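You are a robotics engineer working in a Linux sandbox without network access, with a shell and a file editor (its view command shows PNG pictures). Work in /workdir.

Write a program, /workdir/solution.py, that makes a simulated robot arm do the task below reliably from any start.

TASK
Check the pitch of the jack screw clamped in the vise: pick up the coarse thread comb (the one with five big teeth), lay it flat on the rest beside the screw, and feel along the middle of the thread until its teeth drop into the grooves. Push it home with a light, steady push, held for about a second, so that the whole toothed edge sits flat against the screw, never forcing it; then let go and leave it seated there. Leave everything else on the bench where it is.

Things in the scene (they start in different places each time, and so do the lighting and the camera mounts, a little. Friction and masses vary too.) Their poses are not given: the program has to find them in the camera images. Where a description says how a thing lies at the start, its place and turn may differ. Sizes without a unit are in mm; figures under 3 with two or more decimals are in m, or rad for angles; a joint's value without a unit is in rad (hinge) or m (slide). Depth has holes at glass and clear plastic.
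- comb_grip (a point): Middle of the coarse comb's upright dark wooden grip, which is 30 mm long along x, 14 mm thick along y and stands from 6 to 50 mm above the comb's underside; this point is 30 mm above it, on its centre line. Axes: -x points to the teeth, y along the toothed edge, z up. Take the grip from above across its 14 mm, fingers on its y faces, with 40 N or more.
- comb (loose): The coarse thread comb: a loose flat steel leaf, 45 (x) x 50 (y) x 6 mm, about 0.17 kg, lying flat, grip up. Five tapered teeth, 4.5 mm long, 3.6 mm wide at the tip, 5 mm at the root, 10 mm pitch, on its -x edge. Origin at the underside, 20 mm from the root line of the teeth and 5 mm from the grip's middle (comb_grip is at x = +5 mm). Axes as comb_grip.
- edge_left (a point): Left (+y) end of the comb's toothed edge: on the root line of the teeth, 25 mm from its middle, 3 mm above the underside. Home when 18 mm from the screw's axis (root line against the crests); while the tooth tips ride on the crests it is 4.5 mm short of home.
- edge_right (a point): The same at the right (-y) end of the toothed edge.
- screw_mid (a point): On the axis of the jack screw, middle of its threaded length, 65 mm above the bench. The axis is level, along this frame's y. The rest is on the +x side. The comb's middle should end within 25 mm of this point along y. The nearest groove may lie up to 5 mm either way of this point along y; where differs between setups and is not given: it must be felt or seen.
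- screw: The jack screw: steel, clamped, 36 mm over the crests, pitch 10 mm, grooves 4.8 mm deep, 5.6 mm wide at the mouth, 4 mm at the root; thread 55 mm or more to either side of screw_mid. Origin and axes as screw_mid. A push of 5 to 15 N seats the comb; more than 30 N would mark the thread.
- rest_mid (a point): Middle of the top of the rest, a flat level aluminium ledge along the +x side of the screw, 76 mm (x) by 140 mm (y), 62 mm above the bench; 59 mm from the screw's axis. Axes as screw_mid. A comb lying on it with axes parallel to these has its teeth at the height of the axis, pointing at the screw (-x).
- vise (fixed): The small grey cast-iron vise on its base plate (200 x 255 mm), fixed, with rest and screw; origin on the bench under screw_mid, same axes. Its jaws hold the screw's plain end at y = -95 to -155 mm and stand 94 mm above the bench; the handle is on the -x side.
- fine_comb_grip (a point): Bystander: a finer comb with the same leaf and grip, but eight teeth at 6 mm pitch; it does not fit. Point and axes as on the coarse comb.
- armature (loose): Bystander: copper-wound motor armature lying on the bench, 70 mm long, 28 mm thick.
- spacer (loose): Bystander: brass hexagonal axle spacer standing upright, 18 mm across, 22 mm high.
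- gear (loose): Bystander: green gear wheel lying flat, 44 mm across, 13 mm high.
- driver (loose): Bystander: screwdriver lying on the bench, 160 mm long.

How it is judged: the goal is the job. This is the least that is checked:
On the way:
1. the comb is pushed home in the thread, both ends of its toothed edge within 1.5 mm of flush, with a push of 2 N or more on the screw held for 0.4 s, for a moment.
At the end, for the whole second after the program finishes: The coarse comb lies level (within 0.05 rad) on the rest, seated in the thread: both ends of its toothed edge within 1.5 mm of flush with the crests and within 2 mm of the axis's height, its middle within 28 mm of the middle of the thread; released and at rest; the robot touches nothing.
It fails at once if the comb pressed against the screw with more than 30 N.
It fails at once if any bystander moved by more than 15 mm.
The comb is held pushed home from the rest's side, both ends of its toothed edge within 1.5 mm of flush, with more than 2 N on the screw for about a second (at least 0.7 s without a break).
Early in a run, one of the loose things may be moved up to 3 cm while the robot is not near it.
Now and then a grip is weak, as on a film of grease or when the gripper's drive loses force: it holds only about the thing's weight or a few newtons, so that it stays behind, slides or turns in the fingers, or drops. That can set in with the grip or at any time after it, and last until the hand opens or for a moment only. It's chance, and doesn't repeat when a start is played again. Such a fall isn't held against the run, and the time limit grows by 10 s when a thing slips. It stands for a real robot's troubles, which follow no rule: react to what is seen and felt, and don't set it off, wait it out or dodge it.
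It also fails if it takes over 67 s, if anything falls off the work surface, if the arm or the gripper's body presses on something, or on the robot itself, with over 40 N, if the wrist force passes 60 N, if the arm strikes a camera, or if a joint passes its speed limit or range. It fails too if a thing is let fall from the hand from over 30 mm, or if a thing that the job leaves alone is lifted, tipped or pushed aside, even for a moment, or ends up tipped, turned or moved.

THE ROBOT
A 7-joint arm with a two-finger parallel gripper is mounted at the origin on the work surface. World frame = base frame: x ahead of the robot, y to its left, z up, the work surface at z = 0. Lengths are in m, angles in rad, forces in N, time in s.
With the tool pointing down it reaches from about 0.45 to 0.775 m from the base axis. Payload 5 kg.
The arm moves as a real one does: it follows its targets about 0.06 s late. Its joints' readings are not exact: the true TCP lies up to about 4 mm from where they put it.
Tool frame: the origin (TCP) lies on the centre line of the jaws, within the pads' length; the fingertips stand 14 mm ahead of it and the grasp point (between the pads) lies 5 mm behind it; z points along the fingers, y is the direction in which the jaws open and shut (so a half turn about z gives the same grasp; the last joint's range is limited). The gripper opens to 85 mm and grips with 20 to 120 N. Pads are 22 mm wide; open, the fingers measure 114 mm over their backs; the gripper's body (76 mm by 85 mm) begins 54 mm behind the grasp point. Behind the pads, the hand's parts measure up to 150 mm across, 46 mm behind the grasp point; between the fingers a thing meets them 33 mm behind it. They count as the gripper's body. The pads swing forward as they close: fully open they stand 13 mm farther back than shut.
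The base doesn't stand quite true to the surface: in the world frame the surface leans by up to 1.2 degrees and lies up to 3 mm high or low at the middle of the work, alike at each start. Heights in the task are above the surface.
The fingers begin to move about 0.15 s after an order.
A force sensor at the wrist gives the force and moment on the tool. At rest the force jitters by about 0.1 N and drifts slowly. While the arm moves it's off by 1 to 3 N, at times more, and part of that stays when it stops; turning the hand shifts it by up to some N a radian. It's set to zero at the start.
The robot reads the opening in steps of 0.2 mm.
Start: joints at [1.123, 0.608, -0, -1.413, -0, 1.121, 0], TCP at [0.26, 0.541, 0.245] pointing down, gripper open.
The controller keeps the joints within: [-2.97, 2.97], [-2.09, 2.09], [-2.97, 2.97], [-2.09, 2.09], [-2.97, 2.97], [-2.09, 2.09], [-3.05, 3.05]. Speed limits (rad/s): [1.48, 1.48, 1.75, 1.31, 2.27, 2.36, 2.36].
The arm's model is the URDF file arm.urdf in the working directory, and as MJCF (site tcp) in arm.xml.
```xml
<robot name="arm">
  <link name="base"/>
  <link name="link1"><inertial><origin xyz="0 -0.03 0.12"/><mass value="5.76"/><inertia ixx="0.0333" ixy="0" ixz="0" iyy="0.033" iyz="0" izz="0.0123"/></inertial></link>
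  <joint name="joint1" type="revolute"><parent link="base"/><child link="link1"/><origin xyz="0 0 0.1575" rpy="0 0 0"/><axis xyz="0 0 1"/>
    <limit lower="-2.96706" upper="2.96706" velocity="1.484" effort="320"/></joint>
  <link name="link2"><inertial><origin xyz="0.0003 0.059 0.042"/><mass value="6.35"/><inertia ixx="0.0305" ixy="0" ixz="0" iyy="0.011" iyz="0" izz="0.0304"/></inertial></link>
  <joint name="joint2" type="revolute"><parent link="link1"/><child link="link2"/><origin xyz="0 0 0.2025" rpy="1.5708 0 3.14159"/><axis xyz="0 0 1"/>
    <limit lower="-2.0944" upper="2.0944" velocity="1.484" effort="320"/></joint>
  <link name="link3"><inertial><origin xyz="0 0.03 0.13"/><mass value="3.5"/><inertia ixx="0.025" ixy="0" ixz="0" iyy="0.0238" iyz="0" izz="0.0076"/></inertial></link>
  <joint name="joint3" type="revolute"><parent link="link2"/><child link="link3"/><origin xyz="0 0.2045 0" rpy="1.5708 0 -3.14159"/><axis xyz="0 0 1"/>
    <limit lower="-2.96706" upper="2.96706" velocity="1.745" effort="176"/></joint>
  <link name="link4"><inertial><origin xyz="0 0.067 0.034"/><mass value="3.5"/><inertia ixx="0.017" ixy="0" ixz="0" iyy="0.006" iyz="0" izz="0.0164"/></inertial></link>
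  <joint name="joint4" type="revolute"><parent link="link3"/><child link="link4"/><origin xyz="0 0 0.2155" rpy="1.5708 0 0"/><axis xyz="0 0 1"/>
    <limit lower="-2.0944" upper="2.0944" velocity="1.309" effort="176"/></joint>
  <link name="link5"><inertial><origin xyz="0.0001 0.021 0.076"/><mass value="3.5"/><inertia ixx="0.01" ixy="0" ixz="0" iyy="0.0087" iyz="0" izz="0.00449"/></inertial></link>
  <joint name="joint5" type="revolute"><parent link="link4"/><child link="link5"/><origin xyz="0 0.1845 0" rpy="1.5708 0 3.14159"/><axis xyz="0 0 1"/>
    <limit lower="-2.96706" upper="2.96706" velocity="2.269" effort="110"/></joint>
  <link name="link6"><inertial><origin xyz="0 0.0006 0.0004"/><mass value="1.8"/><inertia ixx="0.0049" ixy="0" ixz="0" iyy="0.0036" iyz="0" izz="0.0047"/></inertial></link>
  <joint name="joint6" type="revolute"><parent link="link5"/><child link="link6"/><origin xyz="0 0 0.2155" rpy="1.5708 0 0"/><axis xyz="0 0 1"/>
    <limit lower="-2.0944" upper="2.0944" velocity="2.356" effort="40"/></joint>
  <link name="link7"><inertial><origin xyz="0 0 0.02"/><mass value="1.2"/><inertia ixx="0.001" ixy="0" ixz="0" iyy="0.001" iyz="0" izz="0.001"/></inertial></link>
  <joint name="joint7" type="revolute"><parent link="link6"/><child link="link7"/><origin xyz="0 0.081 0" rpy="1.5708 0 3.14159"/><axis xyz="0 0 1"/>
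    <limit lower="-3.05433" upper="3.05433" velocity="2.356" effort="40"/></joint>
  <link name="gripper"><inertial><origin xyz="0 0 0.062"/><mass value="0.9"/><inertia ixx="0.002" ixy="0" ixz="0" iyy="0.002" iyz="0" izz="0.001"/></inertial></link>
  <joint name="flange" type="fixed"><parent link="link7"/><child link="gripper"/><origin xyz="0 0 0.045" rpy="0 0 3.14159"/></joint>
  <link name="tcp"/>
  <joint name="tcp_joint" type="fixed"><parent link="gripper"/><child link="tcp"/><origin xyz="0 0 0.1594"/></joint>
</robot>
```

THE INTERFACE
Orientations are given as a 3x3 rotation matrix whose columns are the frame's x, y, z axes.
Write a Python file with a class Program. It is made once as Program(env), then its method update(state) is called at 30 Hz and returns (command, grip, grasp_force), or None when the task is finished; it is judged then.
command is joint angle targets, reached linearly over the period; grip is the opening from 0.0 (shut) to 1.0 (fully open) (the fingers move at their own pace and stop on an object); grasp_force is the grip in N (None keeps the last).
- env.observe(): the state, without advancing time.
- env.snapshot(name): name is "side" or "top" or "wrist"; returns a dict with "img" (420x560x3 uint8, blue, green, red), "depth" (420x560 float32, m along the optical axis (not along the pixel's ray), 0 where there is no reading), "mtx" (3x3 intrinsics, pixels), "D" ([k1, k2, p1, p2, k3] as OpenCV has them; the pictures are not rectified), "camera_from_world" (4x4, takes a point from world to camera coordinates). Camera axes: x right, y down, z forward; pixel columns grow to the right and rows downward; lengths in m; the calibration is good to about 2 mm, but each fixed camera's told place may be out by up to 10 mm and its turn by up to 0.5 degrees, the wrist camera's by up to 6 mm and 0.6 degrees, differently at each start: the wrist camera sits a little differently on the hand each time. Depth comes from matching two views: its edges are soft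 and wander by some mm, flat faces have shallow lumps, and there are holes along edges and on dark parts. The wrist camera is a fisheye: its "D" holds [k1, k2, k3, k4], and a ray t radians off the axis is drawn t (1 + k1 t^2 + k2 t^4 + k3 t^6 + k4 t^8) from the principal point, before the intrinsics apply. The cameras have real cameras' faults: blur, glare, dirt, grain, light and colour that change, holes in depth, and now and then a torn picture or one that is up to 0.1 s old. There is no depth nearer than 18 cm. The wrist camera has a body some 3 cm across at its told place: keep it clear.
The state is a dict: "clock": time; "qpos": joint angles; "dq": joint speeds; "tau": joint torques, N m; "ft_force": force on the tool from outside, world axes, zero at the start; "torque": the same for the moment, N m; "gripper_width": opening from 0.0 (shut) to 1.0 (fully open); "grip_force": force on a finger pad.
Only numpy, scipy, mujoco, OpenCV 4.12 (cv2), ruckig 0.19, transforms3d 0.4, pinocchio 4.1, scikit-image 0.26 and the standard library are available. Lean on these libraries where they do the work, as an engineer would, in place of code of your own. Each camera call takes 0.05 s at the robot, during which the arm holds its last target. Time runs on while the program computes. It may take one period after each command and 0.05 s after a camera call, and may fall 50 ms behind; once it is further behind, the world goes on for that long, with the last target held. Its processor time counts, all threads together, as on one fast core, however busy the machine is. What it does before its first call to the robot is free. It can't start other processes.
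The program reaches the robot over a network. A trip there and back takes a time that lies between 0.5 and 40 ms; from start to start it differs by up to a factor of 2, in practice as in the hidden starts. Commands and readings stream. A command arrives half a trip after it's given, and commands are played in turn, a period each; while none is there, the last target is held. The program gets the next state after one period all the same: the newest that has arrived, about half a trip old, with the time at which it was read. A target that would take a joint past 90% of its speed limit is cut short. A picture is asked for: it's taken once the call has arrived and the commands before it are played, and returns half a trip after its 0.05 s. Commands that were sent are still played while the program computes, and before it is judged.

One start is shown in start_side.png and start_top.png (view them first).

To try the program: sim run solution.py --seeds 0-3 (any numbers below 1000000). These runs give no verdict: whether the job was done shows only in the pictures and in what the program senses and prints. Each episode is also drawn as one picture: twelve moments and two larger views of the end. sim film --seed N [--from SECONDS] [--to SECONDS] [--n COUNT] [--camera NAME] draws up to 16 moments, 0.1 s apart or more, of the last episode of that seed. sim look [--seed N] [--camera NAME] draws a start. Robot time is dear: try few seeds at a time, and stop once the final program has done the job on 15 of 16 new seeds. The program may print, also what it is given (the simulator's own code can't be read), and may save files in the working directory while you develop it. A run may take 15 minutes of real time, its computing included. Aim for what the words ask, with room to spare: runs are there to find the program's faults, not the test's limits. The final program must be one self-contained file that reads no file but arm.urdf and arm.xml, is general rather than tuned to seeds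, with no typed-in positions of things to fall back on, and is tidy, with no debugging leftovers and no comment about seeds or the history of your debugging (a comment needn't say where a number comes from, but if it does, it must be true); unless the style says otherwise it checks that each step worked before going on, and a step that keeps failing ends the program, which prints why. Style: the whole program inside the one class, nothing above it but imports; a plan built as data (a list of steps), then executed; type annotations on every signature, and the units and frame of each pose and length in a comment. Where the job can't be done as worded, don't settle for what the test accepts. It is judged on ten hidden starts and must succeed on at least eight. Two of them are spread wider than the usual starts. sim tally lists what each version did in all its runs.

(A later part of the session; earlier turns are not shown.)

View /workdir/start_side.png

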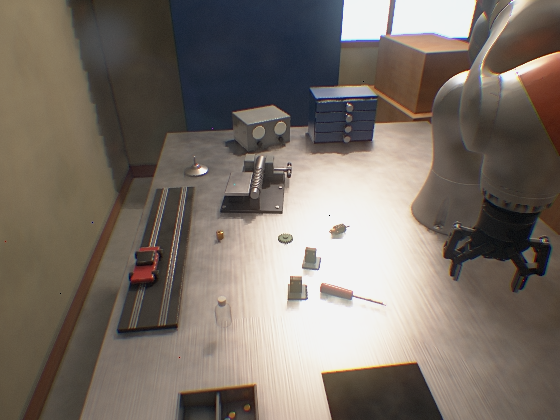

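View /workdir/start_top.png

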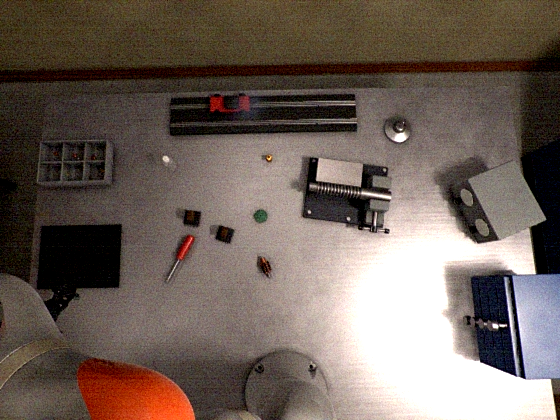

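```bash
cd /workdir; cat > solution.py <<'E'
import itertools
from typing import Any, Callable, Generator, Optional

import cv2
import mujoco
import numpy as np
import ruckig
from numpy.typing import ArrayLike
from scipy import ndimage, optimize
from scipy.spatial.transform import Rotation


class Program:
    """Seats the coarse thread comb in the jack screw's thread.

    Units are m, rad, N and s unless a comment says otherwise. A pose is a 4x4 matrix; a twist is
    (x, y, z, rotation vector); a box is (low corner, high corner). The frames are:
      world   the robot's base
      tool    at the TCP, z along the fingers, y across the jaws, wrist camera on the +x side
      vise    on the bench under the middle of the thread, y along the screw, rest on the +x side
      comb    on the comb's underside, teeth towards -x, z up
      camera  x right, y down, z forward
    """

    Motion = Generator[None, None, Any]  # yields once per control period
    View = dict[str, np.ndarray]  # one look through a camera, see _look

    class Fault(Exception):
        """A step's check failed; the text says why."""

    PERIOD = 1 / 30  # s
    TRIES = 4  # failures of one step that end the program

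    # Robot.
    JOINT_RANGE = np.array([2.94, 2.07, 2.94, 2.07, 2.94, 2.07, 3.02])  # rad, either way
    JOINT_SPEED = 0.7 * np.array([1.48, 1.48, 1.75, 1.31, 2.27, 2.36, 2.36])  # rad/s
    REACH = (0.43, 0.77)  # m, TCP from the world z axis
    STROKE = 0.085  # m, jaws fully open
    OPENING = 0.038  # m, jaws ready to take the grip
    GRIP_FORCE = 80.0  # N
    HAND = np.array([[-0.015, -0.075, -0.1], [0.015, 0.075, 0.017]])  # m, tool: hides what is behind

    # Comb: m, comb frame.
    LEAF = np.array([[-0.020, -0.025, 0.0], [0.025, 0.025, 0.006]])
    GRIP = np.array([[-0.010, -0.007, 0.006], [0.020, 0.007, 0.050]])
    EDGE_ENDS = np.array([[-0.020, 0.025, 0.003], [-0.020, -0.025, 0.003]])
    TOOTH = 0.0045  # length along x
    PITCHES = (0.010, 0.006)  # along y: coarse, fine
    GRASP = np.array([[1, 0, 0, 0.005], [0, -1, 0, 0], [0, 0, -1, 0.028], [0, 0, 0, 1]])  # tool pose

    # Vise: m, vise frame.
    REST = np.array([[0.021, -0.070, 0.0], [0.097, 0.070, 0.062]])
    SCREW = np.array([[-0.018, -0.155, 0.0], [0.018, 0.085, 0.083]])
    JAWS = np.array([[-0.055, -0.155, 0.0], [0.055, -0.095, 0.094]])
    HANDLE = np.array([[-0.140, -0.175, 0.0], [-0.055, -0.075, 0.070]])
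    CREST_X = 0.018

    # Contact forces, N.
    LAY_FORCE = 1.5
    FEEL_FORCE = 3.0
    PUSH_FORCE = 9.0
    STOP_FORCE = 18.0

    # Height map of the bench: cell size and first cell's x, y (m, world), number of cells.
    CELL = 0.004
    MAP_ORIGIN = np.array([0.2, -0.7])
    MAP_SHAPE = (190, 350)

    def __init__(self, env: Any) -> None:
        cv2.setNumThreads(1)
        self.env = env
        self.model = mujoco.MjModel.from_xml_path("arm.xml")
        self.data = mujoco.MjData(self.model)
        self.rays: dict[str, np.ndarray] = {}  # camera frame, per pixel, z = 1
        self.state = env.observe()
        self.joints = np.array(self.state["qpos"])  # rad, as commanded
        self.opening = self.OPENING  # m, as commanded
        self.mount_fix = np.eye(4)  # true wrist camera pose, told camera frame
        self.camera_at = np.zeros(3)  # m, tool: the wrist camera
        self.vise = np.eye(4)  # vise pose, world
        self.comb = np.eye(4)  # comb pose where it last lay, world
        self.held: Optional[np.ndarray] = None  # comb pose, tool; None if the hand is empty
        self.hints: list[np.ndarray] = []  # m, world: spots where the comb may stand
        self.zero = np.zeros(6)  # N and N m, world: the force sensor's reading without contact

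        # Each step, and the step to go back to when it fails.
        self.plan: list[tuple[Callable, Callable]] = [
            (self.survey_bench, self.survey_bench),
            (self.measure_vise, self.measure_vise),
            (self.find_comb, self.find_comb),
            (self.grasp_comb, self.find_comb),
            (self.lift_comb, self.find_comb),
            (self.carry_to_rest, self.find_comb),
            (self.lay_on_rest, self.find_comb),
            (self.feel_for_grooves, self.find_comb),
            (self.push_home, self.find_comb),
            (self.let_go, self.let_go),
            (self.check_seat, self.find_comb),
        ]
        self.runner = self._execute()

    def update(self, state: dict[str, Any]) -> Optional[tuple[np.ndarray, float, float]]:
        self.state = state
        try:
            next(self.runner)
        except StopIteration:
            return None
        return self.joints.copy(), self.opening / self.STROKE, self.GRIP_FORCE

    def _execute(self) -> Motion:
        steps = [step for step, _ in self.plan]
        failures = [0] * len(steps)
        index = 0
        while index < len(steps):
            step, fallback = self.plan[index]
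            try:
                yield from step()
                index += 1
            except self.Fault as fault:
                print(f"{self.state['clock']:.1f} s: {step.__name__} failed: {fault}")
                yield from self._recover()
                failures[index] += 1
                if failures[index] == self.TRIES:
                    print(f"Giving up: {step.__name__} keeps failing: {fault}")
                    return
                index = steps.index(fallback)
        print("Done: the coarse comb is seated in the thread.")

    # ------------------------------------------------------------------ steps

    def survey_bench(self) -> Motion:
        """Finds the vise, and things as tall as a comb, roughly with the fixed cameras."""
        yield
        top, side = (self._height_map(self._look(name)["points"]) for name in ("top", "side"))
        self.vise = self._match_vise(top)
        self.hints = self._comb_sized_spots(top, side)

    def measure_vise(self) -> Motion:
        """Sees the rest with the hand turned two ways, which also calibrates the wrist camera."""
        middle = self._apply(self.vise, [*self.REST.mean(0)[:2], self.REST[1, 2]])  # m, world
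        sightings = []  # (told camera pose, world; vise pose, camera)
        self.mount_fix = np.eye(4)
        for turn in (1.2, -0.7):  # rad
            yield from self._travel(self._viewpoint(middle, turn))
            view = self._look("wrist")
            self.vise = self._fit_rest(view, self._level_on_rest(view, self.vise), 0.02)
            sightings.append((view["pose"], np.linalg.inv(view["pose"]) @ self.vise))
        self._calibrate(sightings)

    def find_comb(self) -> Motion:
        """Looks straight down on one likely spot after another until it sees coarse teeth."""
        spots, fine = list(self.hints), []  # m, world
        for _ in range(8):
            spots = [s for s in spots if all(np.linalg.norm((s - f)[:2]) > 0.03 for f in fine)]
            if not spots:
                break
            spot = spots.pop(0)
            yield from self._travel(self._viewpoint(spot, -0.3))
            view = self._look("wrist")
            combs = self._combs_in_depth(view["points"])  # poses, world
            offsets = [np.linalg.norm((comb[:3, 3] - spot)[:2]) for comb in combs]  # m
            for rank, k in enumerate(np.argsort(offsets)):
                if offsets[k] > 0.025:
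                    spots.insert(rank, combs[k][:3, 3])
                    continue
                pose, pitch = self._read_teeth(view, combs[k])
                if pitch == self.PITCHES[0]:
                    self.comb, self.hints = pose, [pose[:3, 3]]
                    return
                if pitch == self.PITCHES[1]:
                    fine.append(pose[:3, 3])
        top, side = (self._height_map(self._look(name)["points"]) for name in ("top", "side"))
        self.hints = self._comb_sized_spots(top, side) + self.hints[:1]
        raise self.Fault("no upright comb with five teeth is in sight")

    def grasp_comb(self) -> Motion:
        """Takes the grip from above and measures how the comb sits in the hand."""
        self.opening = self.OPENING
        yield from self._travel(self.comb @ self._pose([0, 0, 0.075]) @ self.GRASP)
        self.comb = self._fit_comb(self._look("wrist"), self.comb, (0, 1, 5), 0.005)
        yield from self._line(self.comb @ self.GRASP, 0.08, guard=10.0)
        self.opening = 0.0
        for _ in range(45):
            yield
            if self._gripping():
                break
        else:
            raise self.Fault("the fingers did not close firmly on the grip")
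        yield from self._wait(0.25)
        self.comb = self._fit_comb(self._look("wrist"), self.comb, (0, 1, 5), 0.004)
        self.held = np.linalg.inv(self._tool()) @ self.comb

    def lift_comb(self) -> Motion:
        """Lifts a little, sees that the comb came along, and rises to carrying height."""
        yield from self._line(self._pose([0, 0, 0.008]) @ self._target(), 0.05)
        self._check_hold()
        if not self._over_rest():
            rise = self.JAWS[1, 2] + 0.008 - self._comb_in_vise()[2, 3]  # m, world z
            yield from self._line(self._pose([0, 0, rise]) @ self._target(), 0.2)
            self._check_hold()

    def carry_to_rest(self) -> Motion:
        """Brings the comb just above the rest, teeth facing the thread half a pitch off its middle."""
        x = self.CREST_X + self.TOOTH - self.LEAF[0, 0] + 0.008  # m, vise: comb origin
        y = -self.PITCHES[0] / 2  # m, vise
        if not self._over_rest():
            above = self._pose([x + 0.006, y, self._comb_in_vise()[2, 3]])  # comb pose, vise
            yield from self._travel(self._tool_for(above), 0.35)
            self._check_hold()
        yield from self._line(self._tool_for(self._pose([x, y, self.REST[1, 2] + 0.004])), 0.08, guard=10.0)
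        self._check_hold()

    def lay_on_rest(self) -> Motion:
        """Lowers the comb until the rest bears it."""
        yield from self._tare()
        while self._load()[2] < self.LAY_FORCE:
            if self._comb_in_vise()[2, 3] < self.REST[1, 2] - 0.004:
                raise self.Fault("the rest was not felt under the comb")
            yield from self._nudge([0, 0, -0.004, 0, 0, 0])
        yield from self._wait(0.15)
        self._check_hold()

    def feel_for_grooves(self) -> Motion:
        """Brings the teeth to the crests and slides them along the thread until they drop in."""
        entered = self.TOOTH / 2  # m, vise x: a smaller gap means the teeth are in the grooves
        touching = 0.0  # s
        for _ in self._periods(6.0, "the thread was not felt"):
            yield from self._press(self.FEEL_FORCE, slide=0.0)
            touching = touching + self.PERIOD if self._load()[0] > 0.75 * self.FEEL_FORCE else 0.0
            if touching > 0.3:
                break
            if self._gaps().mean() < entered:
                return
        on_crests = self._gaps().mean()  # m, vise x
        for _ in self._periods(5.0, "the teeth did not drop into the grooves"):
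            yield from self._press(self.FEEL_FORCE, slide=0.003)
            if self._gaps().mean() < on_crests - 0.001:
                return

    def push_home(self) -> Motion:
        """Pushes lightly until the edge sits flat, holds the push, and eases off."""
        steady = 0.0  # s
        for _ in self._periods(7.0, "the push did not become steady"):
            yield from self._press(self.PUSH_FORCE, square=True)
            if self._gaps().mean() < -0.003:
                raise self.Fault("the comb gives way in the fingers")
            in_band = abs(self._load()[0] - self.PUSH_FORCE) < 2.0
            steady = steady + self.PERIOD if in_band else 0.0
            if steady > 1.0:
                break
        self._check_hold()
        self._check_home(self._look("wrist"), self._tool() @ self.held)
        for _ in range(15):
            yield from self._press(self.FEEL_FORCE / 2)

    def let_go(self) -> Motion:
        """Opens the hand and withdraws it along the fingers."""
        if self.held is not None:
            self.comb = self._tool() @ self.held
            self.hints, self.held = [self.comb[:3, 3]], None
        self.opening = self.OPENING
        for _ in self._periods(2.0, "the fingers did not open"):
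            yield
            if self._width() > self.OPENING - 0.004:
                break
        rise = self.comb[2, 3] + 0.11 - self._target()[2, 3]  # m, world z
        if rise > 0:
            yield from self._line(self._target() @ self._pose([0, 0, -rise]), 0.15)

    def check_seat(self) -> Motion:
        """Sees from above that the comb stayed seated."""
        yield from self._travel(self._viewpoint(self.comb[:3, 3], 0.0))
        self._check_home(self._look("wrist"), self.comb)

    def _recover(self) -> Motion:
        """After a failed step: sets down whatever is still held and frees the hand."""
        try:
            yield from self._wait(0.2)
            if self.held is not None and self._width() > 0.008:
                yield from self._set_down()
            if self.held is not None and self._width() <= 0.008:
                below = [*self._tool()[:2, 3], self.vise[2, 3] + self.REST[1, 2]]  # m, world
                self.hints, self.held = [np.array(below), (below + self.comb[:3, 3]) / 2, self.comb[:3, 3]], None
            yield from self.let_go()
        except self.Fault as fault:
            print(f"Could not free the hand: {fault}")

    def _set_down(self) -> Motion:
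        """Lowers a comb that may have shifted in the fingers until something bears it."""
        floor = self.REST[1, 2] if self._over_rest() else 0.0  # m, vise z
        yield from self._tare()
        while self._width() > 0.008 and self._load()[2] < 3.0 and self._comb_in_vise()[2, 3] > floor + 0.001:
            self.joints = self._inverse(self._pose([0, 0, -0.015 * self.PERIOD]) @ self._target(), self.joints)
            yield

    # ------------------------------------------------------------------ checks

    def _periods(self, seconds: float, complaint: str) -> Motion:
        """Counts control periods for a loop that has to end within the given time."""
        yield from range(round(seconds / self.PERIOD))
        raise self.Fault(complaint)

    def _width(self) -> float:
        """Opening of the jaws, m."""
        return self.state["gripper_width"] * self.STROKE

    def _gripping(self) -> bool:
        thickness = np.ptp(self.GRIP[:, 1])  # m, comb y
        return abs(self._width() - thickness) < 0.004 and self.state["grip_force"] > self.GRIP_FORCE / 4

    def _check_hold(self) -> None:
        """Sees that the comb still sits in the hand as it was taken."""
        expected = self._tool() @ self.held  # comb pose, world
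        seen = self._fit_comb(self._look("wrist"), expected, (0, 2, 4), 0.004)
        slip = self._twist(np.linalg.inv(expected) @ seen)  # m and rad, comb
        if np.linalg.norm(slip[:3]) > 0.002 or abs(slip[4]) > 0.03:
            raise self.Fault("the comb has slipped in the fingers")

    def _check_home(self, view: View, guess: np.ndarray) -> None:
        """Measures the comb (guess: its pose, world) against the rest within one picture."""
        vise = self._fit_rest(view, self.vise, 0.003)  # pose, world
        x, y, _, _, _, yaw = self._twist(np.linalg.inv(vise) @ guess)  # m and rad, vise
        comb = self._fit_comb(view, vise @ self._pose([x, y, self.REST[1, 2], 0, 0, yaw]), (0, 1, 5), 0.006)
        ends = self._apply(np.linalg.inv(vise) @ comb, self.EDGE_ENDS)  # m, vise
        gaps = ends[:, 0] - self.CREST_X  # m, vise x
        print(f"Edge ends {np.round(1e3 * gaps, 1)} mm from flush, {1e3 * ends[:, 1].mean():.1f} mm along the thread.")
        if np.abs(gaps).max() > 0.0012 or abs(ends[:, 1].mean()) > 0.025:
            raise self.Fault("the toothed edge is not flush with the middle of the thread")

    # ------------------------------------------------------------------ contact

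    def _wrench(self) -> np.ndarray:
        """Force (N) and moment (N m) on the tool, world axes."""
        return np.r_[self.state["ft_force"], self.state["torque"]]

    def _tare(self) -> Motion:
        readings = []
        for _ in range(6):
            yield
            readings.append(self._wrench())
        self.zero = np.mean(readings, axis=0)

    def _load(self) -> np.ndarray:
        """Force (N) and moment (N m) on the tool since the last tare, vise axes."""
        return ((self._wrench() - self.zero).reshape(2, 3) @ self.vise[:3, :3]).ravel()

    def _press(self, force: float, slide: float = 0.0, square: bool = False) -> Motion:
        """One period of leaning on the screw with force (N) while resting lightly on the rest.

        slide is a speed along the screw (m/s, vise y); square lets the edge turn flat against it.
        """
        load = self._load()
        error = load[:3] - [force, 0.0, self.LAY_FORCE]  # N, vise
        speed = np.clip(error * [0.001, 0.0005, 0.0002], -0.004, 0.004) + [0, slide, 0]  # m/s, vise
        lever = self.GRASP[0, 3] - self.LEAF[0, 0]  # m, vise x: toothed edge to the tool's axis
        turn = np.clip(0.1 * (load[5] + lever * load[1]), -0.02, 0.02) if square else 0.0  # rad/s
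        yield from self._nudge([*speed, 0, 0, turn])

    def _nudge(self, rate: ArrayLike) -> Motion:
        """Moves the held comb for one period; rate: m/s and rad/s about its edge's middle, vise axes."""
        if not self._gripping():
            raise self.Fault("the grip has gone weak")
        if np.linalg.norm(self._load()[:3]) > self.STOP_FORCE:
            raise self.Fault("the comb meets too much force")
        pivot = self.vise.copy()  # pose, world
        pivot[:3, 3] = self._apply(self._target() @ self.held, self.EDGE_ENDS.mean(0))
        step = pivot @ self._pose(np.multiply(rate, self.PERIOD)) @ np.linalg.inv(pivot)
        self.joints = self._inverse(step @ self._target(), self.joints)
        yield

    def _comb_in_vise(self) -> np.ndarray:
        """Pose of the held comb, vise frame."""
        return np.linalg.inv(self.vise) @ self._tool() @ self.held

    def _tool_for(self, comb: np.ndarray) -> np.ndarray:
        """Tool pose (world) that puts the held comb at the given pose (vise)."""
        return self.vise @ comb @ np.linalg.inv(self.held)

    def _gaps(self) -> np.ndarray:
        """How far the ends of the held comb's edge are from home: m, vise x."""
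        return self._apply(self._comb_in_vise(), self.EDGE_ENDS)[:, 0] - self.CREST_X

    def _over_rest(self) -> bool:
        return bool(self._inside(self._comb_in_vise()[:2, 3], self.REST[:, :2], 0.0))

    # ------------------------------------------------------------------ motion

    def _forward(self, joints: np.ndarray) -> np.ndarray:
        """Tool pose (world) at the joint angles (rad)."""
        self.data.qpos[:] = joints
        mujoco.mj_kinematics(self.model, self.data)
        pose = self._pose(self.data.site("tcp").xpos)
        pose[:3, :3] = self.data.site("tcp").xmat.reshape(3, 3)
        return pose

    def _inverse(self, tool: np.ndarray, start: np.ndarray) -> np.ndarray:
        """Joint angles (rad) near start for a tool pose (world), with the elbow kept up."""
        joints, jacobian, free = start.copy(), np.zeros((6, 7)), [0, 1, 3, 4, 5, 6]
        for _ in range(60):
            now = self._forward(joints)
            turn = Rotation.from_matrix(tool[:3, :3] @ now[:3, :3].T).as_rotvec()  # rad, world
            error = np.r_[tool[:3, 3] - now[:3, 3], turn]
            if np.abs(error).max() < 1e-7:
                joints[6] = (joints[6] + np.pi) % (2 * np.pi) - np.pi
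                if (np.abs(joints) < self.JOINT_RANGE).all():
                    return joints
                break
            mujoco.mj_comPos(self.model, self.data)
            mujoco.mj_jacSite(self.model, self.data, jacobian[:3], jacobian[3:], self.model.site("tcp").id)
            step = np.linalg.lstsq(jacobian[:, free], error, rcond=1e-4)[0]  # rad
            joints[free] += step / max(1.0, np.abs(step).max() / 0.3)
        raise self.Fault("the pose is out of the arm's reach")

    def _tool(self) -> np.ndarray:
        """Measured tool pose, world."""
        return self._forward(self.state["qpos"])

    def _target(self) -> np.ndarray:
        """Commanded tool pose, world."""
        return self._forward(self.joints)

    def _viewpoint(self, spot: np.ndarray, turn: float) -> np.ndarray:
        """Tool pose (world) with the camera over spot (m, world), turned (rad) from pointing outwards."""
        if not self.camera_at.any():
            told = np.linalg.inv(self.env.snapshot("wrist")["camera_from_world"])  # camera pose, world
            self.camera_at = (np.linalg.inv(self._tool()) @ told)[:3, 3]
        tool = self._pose([*spot, 0, 0, np.arctan2(spot[1], spot[0]) + turn])
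        tool = tool @ self._pose([0.015, 0, 0.255, np.pi, 0, 0]) @ self._pose(-self.camera_at)
        radius = np.linalg.norm(tool[:2, 3])  # m, world
        tool[:2, 3] *= np.clip(radius, *self.REACH) / radius
        return tool

    def _wait(self, seconds: float) -> Motion:
        for _ in range(round(seconds / self.PERIOD)):
            yield

    def _travel(self, tool: np.ndarray, speed: float = 0.6) -> Motion:
        """Goes to a tool pose (world) at up to speed (m/s), crossing at the higher end's level."""
        start = self._target()
        rise = tool[2, 3] - start[2, 3]  # m, world z
        far = np.linalg.norm((tool - start)[:2, 3]) > 0.12
        high_start = self._inverse(self._pose([0, 0, max(rise, 0) * far]) @ start, self.joints)
        high_end = self._inverse(self._pose([0, 0, max(-rise, 0) * far]) @ tool, high_start)
        corners = np.array([self.joints, high_start, high_end, self._inverse(tool, high_end)])  # rad
        share = np.linspace(0, 1, 41)[:, None]
        path = high_start + share * (high_end - high_start)
        path += (1 - share) ** 3 * (corners[0] - high_start) + share ** 3 * (corners[3] - high_end)
        yield from self._follow(path, speed, np.inf)

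    def _line(self, tool: np.ndarray, speed: float, guard: float = np.inf) -> Motion:
        """Goes straight to a tool pose (world) at up to speed (m/s); stops at guard (N)."""
        start = self._target()
        twist = self._twist(np.linalg.inv(start) @ tool)  # m and rad, tool
        path = [self.joints]
        for share in np.linspace(0, 1, 21)[1:]:
            path.append(self._inverse(start @ self._pose(share * twist), path[-1]))
        yield from self._follow(np.array(path), speed, guard)

    def _follow(self, path: np.ndarray, speed: float, guard: float) -> Motion:
        """Runs along joint waypoints (rad) and settles; brakes on a bump or a lost grip."""
        shares = np.linspace(0, 1, len(path))
        length = np.linalg.norm((self._forward(path[-1]) - self._forward(path[0]))[:3, 3])  # m
        slope = np.abs(np.diff(path, axis=0)).max(0) / shares[1]  # rad per whole path
        rate = 1 / max(length / speed, (slope / self.JOINT_SPEED).max(), 0.1)  # paths/s
        planner, order, step = ruckig.Ruckig(1, self.PERIOD), ruckig.InputParameter(1), ruckig.OutputParameter(1)
        order.current_position, order.target_position = [0.0], [1.0]
        order.max_velocity, order.max_acceleration, order.max_jerk = [rate], [3 * rate], [20 * rate]
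        before, trouble, result = self._wrench(), "", ruckig.Result.Working
        while result == ruckig.Result.Working:
            if np.linalg.norm((self._wrench() - before)[:3]) > guard:
                self.joints = np.array(self.state["qpos"])
                raise self.Fault("the hand met something on its way")
            if self.held is not None and not self._gripping():
                order.control_interface = ruckig.ControlInterface.Velocity
                trouble = "the grip on the comb is lost"
            result = planner.update(order, step)
            step.pass_to_input(order)
            self.joints = np.array([np.interp(step.new_position[0], shares, joint) for joint in path.T])
            yield
        if trouble:
            raise self.Fault(trouble)
        yield from self._wait(0.2)

    # ------------------------------------------------------------------ cameras

    def _look(self, name: str) -> View:
        """Merges three pictures against grain, tears and holes.

        Gives "image" (log brightness, BGR), "points" (m, world), the camera's "pose" (world) and
        its "mtx" and "D".
        """
        shots = [self.env.snapshot(name) for _ in range(3)]
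        mtx, distortion = np.array(shots[0]["mtx"], float), np.array(shots[0]["D"], float)
        pose = np.linalg.inv(shots[-1]["camera_from_world"])
        if name == "wrist":
            pose = pose @ self.mount_fix
        if name not in self.rays:
            pixels = np.indices(shots[0]["depth"].shape, float)[::-1].reshape(2, -1).T[:, None].copy()
            lens = cv2.fisheye if name == "wrist" else cv2
            self.rays[name] = cv2.convertPointsToHomogeneous(lens.undistortPoints(pixels, mtx, distortion))[:, 0]
        a, b, c = (shot["img"] for shot in shots)
        median = np.maximum(np.minimum(a, b), np.minimum(np.maximum(a, b), c))
        depths = np.array([shot["depth"].ravel() for shot in shots])  # m, camera z
        depth = depths.sum(0) / np.maximum((depths > 0).sum(0), 1)
        valid = (depth > 0) & (depths.max(0) < 1.015 * depth)
        points = self._apply(pose, self.rays[name][valid] * depth[valid, None])
        image = np.log(median.astype(np.float32) + 12)
        return {"image": image, "points": points, "pose": pose, "mtx": mtx, "D": distortion}

    def _project(self, view: View, pose: np.ndarray, points: np.ndarray) -> np.ndarray:
        """Wrist camera pixels of points (m) given in a frame with this pose (world)."""
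        seen = self._apply(np.linalg.inv(view["pose"]) @ pose, points).reshape(-1, 1, 3)  # m, camera
        pixels = cv2.fisheye.distortPoints(seen[..., :2] / seen[..., 2:], view["mtx"], view["D"])
        return pixels.reshape(*points.shape[:-1], 2)

    @staticmethod
    def _sample(view: View, pixels: np.ndarray) -> np.ndarray:
        grid = pixels.reshape(len(pixels), -1, 2).astype(np.float32)
        values = cv2.remap(view["image"], grid, None, cv2.INTER_LINEAR, borderMode=cv2.BORDER_REPLICATE)
        return values.reshape(*pixels.shape[:-1], 3)

    # ------------------------------------------------------------------ finding things in depth

    def _height_map(self, points: np.ndarray) -> np.ndarray:
        """Height above the bench (m) per cell, -1 where unseen, from points (m, world)."""
        low = (np.abs(points[:, 2]) < 0.04) & (np.hypot(*points[:, :2].T) < self.REACH[1] + 0.1)
        bench = self._fit_plane(points[low & (points[:, 0] > self.MAP_ORIGIN[0])][::7], 0.003)  # pose, world
        heights = self._apply(np.linalg.inv(bench), points)[:, 2].astype(np.float32)
        cells = np.rint((points[:, :2] - self.MAP_ORIGIN) / self.CELL).astype(int)
        keep = ((cells >= 0) & (cells < self.MAP_SHAPE)).all(1) & (heights > -0.02) & (heights < 0.2)
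        grid = np.full(self.MAP_SHAPE, -1, np.float32)
        np.maximum.at(grid, tuple(cells[keep].T), heights[keep])
        return grid

    def _match_vise(self, heights: np.ndarray) -> np.ndarray:
        """Rough vise pose (world) from matching its shape against a height map."""
        nearest = ndimage.distance_transform_edt(heights == -1, return_distances=False, return_indices=True)
        half = 50  # cells
        filled = np.pad(heights[tuple(nearest)], half)
        cells = np.moveaxis(np.indices((2 * half + 1, 2 * half + 1)) - half, 0, -1) * self.CELL  # m, world axes
        window = np.array([[-0.06, -0.155], [0.12, 0.1]])  # m, vise
        matches = []
        for yaw in np.radians(np.arange(-90, 91, 5)):
            local = cells @ self._pose([0, 0, 0, 0, 0, yaw])[:2, :2]  # m, vise
            shape = np.full(local.shape[:2], 0.008, np.float32)  # m above the bench
            for box in (self.REST, self.SCREW, self.JAWS):
                shape[self._inside(local, box[:, :2], 0.001)] = box[1, 2]
            mask = self._inside(local, window, 0.0).astype(np.float32)
            misfit = cv2.matchTemplate(filled, shape, cv2.TM_SQDIFF, mask=mask) / mask.sum()  # m^2
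            matches.append((misfit.min(), yaw, np.unravel_index(misfit.argmin(), misfit.shape)))
        misfit, yaw, cell = min(matches)
        if misfit > 0.028 ** 2:
            raise self.Fault("nothing on the bench is shaped like the vise")
        return self._pose([*(self.MAP_ORIGIN + np.array(cell) * self.CELL), 0, 0, 0, yaw])

    def _on_vise(self, points: np.ndarray, margin: float) -> np.ndarray:
        """Which points (m, world) lie within margin (m) of the vise's raised parts."""
        local = self._apply(np.linalg.inv(self.vise), points)  # m, vise
        parts = (self.REST, self.SCREW, self.JAWS, self.HANDLE)
        return np.any([self._inside(local, box, margin) for box in parts], axis=0)

    def _comb_sized_spots(self, *maps: np.ndarray) -> list[np.ndarray]:
        """Spots (m, world) under small lumps about a comb's height, the likeliest first."""
        spots, scores = [], []
        for heights in maps:
            tall = heights > 0.025
            labels, count = ndimage.label(ndimage.binary_dilation(tall), np.ones((3, 3)))
            for label in range(1, count + 1):
                cells = np.argwhere((labels == label) & tall)
                top = np.percentile(heights[tuple(cells.T)], 90)  # m above the bench
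                spot = np.r_[self.MAP_ORIGIN + cells.mean(0) * self.CELL, 0.0]
                small = len(cells) > 3 and np.ptp(cells, axis=0).max() * self.CELL < 0.07 and top < 0.07
                in_reach = self.REACH[0] - 0.03 < np.linalg.norm(spot) < self.REACH[1] + 0.04
                if not small or not in_reach or self._on_vise(spot, 0.015):
                    continue
                score = min(len(cells), 25) * np.exp(-((top - self.GRIP[1, 2]) / 0.015) ** 2)
                same = [k for k, other in enumerate(spots) if np.linalg.norm(other - spot) < 0.04]
                if same:
                    spots[same[0]] = (spots[same[0]] + spot) / 2
                    scores[same[0]] += score
                else:
                    spots.append(spot)
                    scores.append(score)
        return [spots[k] for k in np.argsort(scores)[::-1][:4]]

    def _level_on_rest(self, view: View, vise: np.ndarray) -> np.ndarray:
        """Corrects the height and tilt of a vise pose (world) from the depth of the rest's top."""
        local = self._apply(np.linalg.inv(vise), view["points"][::3]) - [0, 0, self.REST[1, 2]]  # m, vise axes
        on_top = self._inside(local[:, :2], self.REST[:, :2], -0.008) & (np.abs(local[:, 2]) < 0.015)
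        lift = self._pose([0, 0, self.REST[1, 2]])
        return vise @ lift @ self._fit_plane(local[on_top], 0.001) @ np.linalg.inv(lift)

    def _combs_in_depth(self, points: np.ndarray) -> list[np.ndarray]:
        """Rough poses (world) of the combs among points (m, world); each may be half a turn out."""
        raised = points[self._apply(np.linalg.inv(self.vise), points)[:, 2] > 0.036]
        raised = raised[~self._on_vise(raised, 0.005)]
        cells = np.rint((raised[:, :2] - self.MAP_ORIGIN) / self.CELL).astype(int)
        keep = ((cells >= 0) & (cells < self.MAP_SHAPE)).all(1)
        raised, cells = raised[keep], tuple(cells[keep].T)
        occupied = np.zeros(self.MAP_SHAPE, bool)
        occupied[cells] = True
        labels, count = ndimage.label(occupied, np.ones((3, 3)))
        lumps = (raised[labels[cells] == label] for label in range(1, count + 1))
        combs = []
        for lump in lumps:
            if len(lump) > 100 and np.ptp(lump[:, :2], axis=0).max() < 0.085:
                try:
                    combs.append(self._comb_under(lump, points))
                except self.Fault:
                    continue
        return combs

    def _comb_under(self, lump: np.ndarray, points: np.ndarray) -> np.ndarray:
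        """Pose (world) of the comb whose grip is the lump; lump and all points: m, world."""
        cap = lump[lump[:, 2] > np.percentile(lump[:, 2], 97) - 0.012]
        frame = self._fit_plane(cap, 0.001)  # pose of the grip's top, world
        local = self._apply(np.linalg.inv(frame), cap)
        centre, sides, angle = cv2.minAreaRect(local[np.abs(local[:, 2]) < 0.002, :2].astype(np.float32))
        if not (0.022 < max(sides) < 0.037 and 0.009 < min(sides) < 0.020):
            raise self.Fault("the lump is not shaped like a grip")
        yaw = np.radians(angle if sides[0] > sides[1] else angle + 90)
        frame = frame @ self._pose([*centre, 0, 0, 0, yaw])
        local = self._apply(np.linalg.inv(frame), points[np.abs(points[:, 0] - frame[0, 3]) < 0.06])
        local = local[(np.abs(local[:, :2]) < [0.018, 0.022]).all(1)] + [0, 0, np.ptp(self.GRIP[:, 2])]
        leaf = self._fit_plane(local[np.abs(local[:, 2]) < 0.004], 0.001)  # pose, frame of the top
        leaf[:3, 3] = 0
        return frame @ leaf @ self._pose([-self.GRIP[:, 0].mean(), 0, -self.GRIP[1, 2]])

    def _fit_plane(self, points: np.ndarray, tolerance: float) -> np.ndarray:
        """Pose, in the points' frame, of the near-level plane most lie on within tolerance (m)."""
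        design = np.c_[points[:, :2], np.ones(len(points))]
        keep = np.ones(len(points), bool)
        for band in tolerance * np.array([6, 3, 2, 1, 1, 1]):
            if keep.sum() < 40:
                raise self.Fault("too little depth on a flat face")
            plane = np.linalg.lstsq(design[keep], points[keep, 2], rcond=None)[0]
            misfit = points[:, 2] - design @ plane  # m
            keep = np.abs(misfit - np.median(misfit[keep])) < band
        tilt, _ = Rotation.align_vectors([[-plane[0], -plane[1], 1]], [[0, 0, 1]])
        return self._pose([*points[keep].mean(0), *tilt.as_rotvec()])

    # ------------------------------------------------------------------ measuring things in pictures

    def _fit_rest(self, view: View, vise: np.ndarray, reach: float) -> np.ndarray:
        """Vise pose (world) from the outline of the rest's top, within reach (m) of the given one."""
        top = self.REST.copy()
        top[0, 2] = top[1, 2]
        pose, quality = self._fit_edges(view, vise, [top], (0, 1, 5), reach)
        if quality < 0.5:
            raise self.Fault("the outline of the rest is not seen")
        return pose

    def _fit_comb(self, view: View, comb: np.ndarray, axes: tuple[int, ...], reach: float) -> np.ndarray:
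        """Comb pose (world) within reach (m) of the given one, free along these twist axes."""
        pose, quality = self._fit_edges(view, comb, [self.LEAF, self.GRIP], axes, reach)
        if quality < 0.45:
            raise self.Fault("the comb is not seen where it should be")
        return pose

    def _read_teeth(self, view: View, rough: np.ndarray) -> tuple[np.ndarray, Optional[float]]:
        """Pose (world) and pitch (m; None if unclear) of a comb whose rough pose may be half a turn out."""
        about_face = self._pose([2 * self.GRIP[:, 0].mean(), 0, 0, 0, 0, np.pi])  # pose, comb
        y = np.linspace(-0.025, 0.025, 101)  # m, comb
        x = self.LEAF[0, 0] - np.linspace(0.001, 0.003, 5)  # m, comb
        strip = np.stack(np.broadcast_arrays(x[:, None], y, self.LEAF[1, 2]), axis=-1)
        readings = []
        for guess in (rough, rough @ about_face):
            pose, quality = self._fit_edges(view, guess, [self.LEAF, self.GRIP], (0, 1, 5), 0.004)
            profile = self._sample(view, self._project(view, pose, strip)).mean(axis=(0, 2))
            profile = ndimage.gaussian_filter1d(profile, 1) - ndimage.gaussian_filter1d(profile, 10)
            profile /= np.sqrt(ndimage.gaussian_filter1d(profile ** 2, 10)) + 0.01
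            for pitch in self.PITCHES:
                regularity = np.sqrt(2) * abs(np.mean(profile * np.exp(2j * np.pi * y / pitch)))
                readings.append((regularity * quality, pose, pitch))
        second, best = (readings[k] for k in np.argsort([r[0] for r in readings])[-2:])
        return best[1], best[2] if best[0] > max(0.25, 1.5 * second[0]) else None

    def _visible_edges(self, view: View, pose: np.ndarray, boxes: list[np.ndarray]) -> np.ndarray:
        """Short runs of points (m, the boxes' frame, whose pose is in world) on the edges in sight."""
        eye = (np.linalg.inv(pose) @ view["pose"])[:3, 3]  # m, the boxes' frame
        runs = []
        for box, along, sides in itertools.product(boxes, range(3), itertools.product((0, 1), repeat=2)):
            across = [axis for axis in range(3) if axis != along]
            at = box[sides, across]
            if box[0, along] == box[1, along] or ((eye[across] > at) != sides).all():
                continue
            count = int(np.clip(np.ptp(box[:, along]) / 0.006, 1, 10))
            run = np.zeros((count * 9, 3))
            run[:, across] = at
            run[:, along] = np.linspace(*(box[:, along] + [0.001, -0.001]), len(run))
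            runs.append(run.reshape(count, 9, 3))
        runs = np.unique(np.concatenate(runs), axis=0)
        sight = runs[:, ::4, None] + np.linspace(0.005, 0.6, 60)[:, None] * (eye - runs[:, ::4, None])
        hidden = self._inside(self._apply(np.linalg.inv(self._tool()) @ pose, sight), self.HAND, -0.002)
        for box in boxes:
            hidden |= self._inside(sight, box, -0.0001)
        pixels = self._project(view, pose, runs)
        in_picture = ((pixels > 4) & (pixels < np.array(view["image"].shape[1::-1]) - 5)).all(axis=(1, 2))
        long_enough = np.linalg.norm(pixels[:, -1] - pixels[:, 0], axis=1) > 4
        return runs[~hidden.any(axis=(1, 2)) & in_picture & long_enough]

    def _fit_edges(self, view: View, pose: np.ndarray, boxes: list[np.ndarray], axes: tuple[int, ...],
                   reach: float) -> tuple[np.ndarray, float]:
        """Shifts a pose (world) along three twist axes until the boxes' edges lie on the picture's.

        Searches a grid out to reach (m), then finer ones. Also gives a quality, 0 to 1.
        """
        size = np.ptp(boxes[0], axis=0).max()  # m
        unit = np.eye(6)[list(axes)] * [1, 1, 1, *[1.5 / size] * 3]  # twist per m of search
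        grid = np.array(list(itertools.product(np.linspace(-1, 1, 17), repeat=3)))
        while True:
            runs = self._visible_edges(view, pose, boxes)
            if len(runs) < 8:
                return pose, 0.0
            pixels = self._project(view, pose, runs)
            normal = (pixels[:, -1] - pixels[:, 0])[:, ::-1] * [1, -1]
            normal /= np.linalg.norm(normal, axis=1, keepdims=True)
            moved = np.array([self._project(view, pose @ self._pose(1e-4 * u), runs[:, 4]) for u in unit])
            shifts = reach * grid @ ((moved - pixels[:, 4]) * normal).sum(2) / 1e-4  # px, per trial and run
            span = np.ceil(np.abs(shifts).max()) + 8  # px
            offsets = np.arange(-span, span + 0.1, 0.25)  # px
            colours = self._sample(view, pixels[:, :, None] + offsets[:, None] * normal[:, None, None]).mean(1)
            blur = max(0.6, np.abs(shifts).max() / 25)  # px
            slope = np.linalg.norm(ndimage.gaussian_filter1d(colours, 4 * blur, axis=1, order=1), axis=2)
            strength = slope / (slope.max(1, keepdims=True) + 0.004 / blur)
            scores = np.mean([np.interp(s, offsets, row) for s, row in zip(shifts.T, strength)], axis=0)
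            pose = pose @ self._pose(reach * grid[scores.argmax()] @ unit)
            if reach < 0.0006:
                return pose, scores.max()
            reach /= 3

    def _calibrate(self, sightings: list[tuple[np.ndarray, np.ndarray]]) -> None:
        """Finds the camera mount and the vise pose on which all sightings agree.

        A sighting is (told camera pose, world; vise pose, camera).
        """
        noise = np.repeat([0.0002, 0.002], 3)  # m and rad, of a sighting
        doubt = np.repeat([0.003, 0.005], 3)  # m and rad, of the told mount

        def misfit(twists: np.ndarray) -> np.ndarray:
            fix, back = self._pose(twists[:6]), np.linalg.inv(self.vise @ self._pose(twists[6:]))
            errors = [self._twist(back @ camera @ fix @ seen) / noise for camera, seen in sightings]
            return np.concatenate([*errors, twists[:6] / doubt])

        result = optimize.least_squares(misfit, np.zeros(12), x_scale=0.001)
        if np.abs(result.fun).max() > 5:
            raise self.Fault("the views of the rest disagree")
        self.mount_fix, self.vise = self._pose(result.x[:6]), self.vise @ self._pose(result.x[6:])

    # ------------------------------------------------------------------ geometry

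    @staticmethod
    def _pose(twist: ArrayLike) -> np.ndarray:
        """Pose from a place (m) and, if given, a rotation vector (rad)."""
        pose = np.eye(4)
        pose[:3, 3] = twist[:3]
        if len(twist) == 6:
            pose[:3, :3] = Rotation.from_rotvec(twist[3:]).as_matrix()
        return pose

    @staticmethod
    def _twist(pose: np.ndarray) -> np.ndarray:
        """Place (m) and rotation vector (rad) of a pose, in the frame it is given in."""
        return np.r_[pose[:3, 3], Rotation.from_matrix(pose[:3, :3]).as_rotvec()]

    @staticmethod
    def _apply(pose: np.ndarray, points: ArrayLike) -> np.ndarray:
        """Takes points (m) from a pose's own frame to the frame it is given in."""
        return np.asarray(points) @ pose[:3, :3].T + pose[:3, 3]

    @staticmethod
    def _inside(points: np.ndarray, box: np.ndarray, margin: float) -> np.ndarray:
        """Which points lie in the box grown by margin (all m, same frame)."""
        return ((points > box[0] - margin) & (points < box[1] + margin)).all(-1)
E
cat > off.py <<'E'
import numpy as np, cv2, pickle, glob, time
from solution import Program
np.set_printoptions(precision=4,suppress=True,linewidth=160)
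class Env:
    def observe(s): return {'qpos':np.zeros(7)}
    def snapshot(s,n): return s.c
def draw(p,view,pose,boxes,sz=160,sc=2.5):
    im=np.exp(view['image'])-12; runs=p._visible_edges(view,pose,boxes); px=p._project(view,pose,runs) if len(runs) else np.zeros((0,9,2))
    c=np.rint(p._project(view,pose,boxes[0].mean(0)[None])[0])
    im=cv2.getRectSubPix(im,(sz+1,sz+1),tuple(map(float,c))); im=(255*(np.clip(im,0,None)/im.max())**.6).astype(np.uint8)
    im=cv2.resize(im,(400,400),interpolation=cv2.INTER_CUBIC); sc=400/(sz+1)
    for q in px[:,::4].reshape(-1,2): cv2.circle(im,tuple(np.rint(((q-c+sz/2+.5)*sc-.5)).astype(int).tolist()),1,(0,255,0),-1)
    return im
def mont(ims,n=4,f='m.png'):
    ims=ims+[np.zeros_like(ims[0])]*(-len(ims)%n)
    cv2.imwrite(f,np.vstack([np.hstack(ims[i:i+n]) for i in range(0,len(ims),n)]))
if __name__=='__main__':
  ims=[]
  for f in sorted(glob.glob('data/s1_*')):
    L=pickle.load(open(f,'rb')); e=Env(); p=Program(e)
    fe=p._fit_edges
    def w(*a):
        t=time.time(); r=fe(*a); print('   q',round(r[1],2),round(time.time()-t,3)); return r
    p._fit_edges=w
    H=[]
    for n in ['top','side']: e.c=L[n]; H.append(p._height_map(p._look(n)['points']))
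    p.vise=p._match_vise(H[0]); print(p._twist(p.vise),p._comb_sized_spots(*H)); S=[]
    for c in L['w'][4:]:
        e.c=c; p.state=c['st']; v=p._look('wrist'); p.vise=p._fit_rest(v,p._level_on_rest(v,p.vise),.02); print(p._twist(p.vise))
        S.append((v['pose'],np.linalg.inv(v['pose'])@p.vise)); top=p.REST.copy(); top[0,2]=top[1,2]; ims.append(draw(p,v,p.vise,[top],280))
    p._calibrate(S); print('fix',p._twist(p.mount_fix),p._twist(p.vise))
    for c in L['w'][:4]:
        e.c=c; p.state=c['st']; t=time.time(); v=p._look('wrist'); t1=time.time(); cs=p._combs_in_depth(v['points']); print('t',t1-t,time.time()-t1)
        for r in cs:
            pose,pitch=p._read_teeth(v,r); print(c['tag'],p._twist(pose),pitch); ims.append(draw(p,v,pose,[p.LEAF,p.GRIP],120))
  mont(ims,5)
E
python3 off.py
```

View /workdir/m.png

```text
[ 0.436  -0.228   0.      0.      0.     -0.2618] [array([0.5159, 0.1799, 0.    ]), array([0.686 , 0.1636, 0.    ]), array([0.2806, 0.636 , 0.    ]), array([ 0.6771, -0.4296,  0.    ])]
   q 0.65 0.02
[ 0.4979 -0.2434  0.0009 -0.0055  0.0045 -0.2542]
Traceback (most recent call last):
  File "/workdir/off.py", line 29, in <module>
    e.c=c; p.state=c['st']; v=p._look('wrist'); p.vise=p._fit_rest(v,p._level_on_rest(v,p.vise),.02); print(p._twist(p.vise))
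                                                                     ~~~~~~~~~~~~~~~~^^^^^^^^^^
  File "/workdir/solution.py", line 591, in _level_on_rest
    return vise @ lift @ self._fit_plane(local[on_top], 0.001) @ np.linalg.inv(lift)
                         ~~~~~~~~~~~~~~~^^^^^^^^^^^^^^^^^^^^^^
  File "/workdir/solution.py", line 635, in _fit_plane
    raise self.Fault("too little depth on a flat face")
solution.Program.Fault: too little depth on a flat face
```

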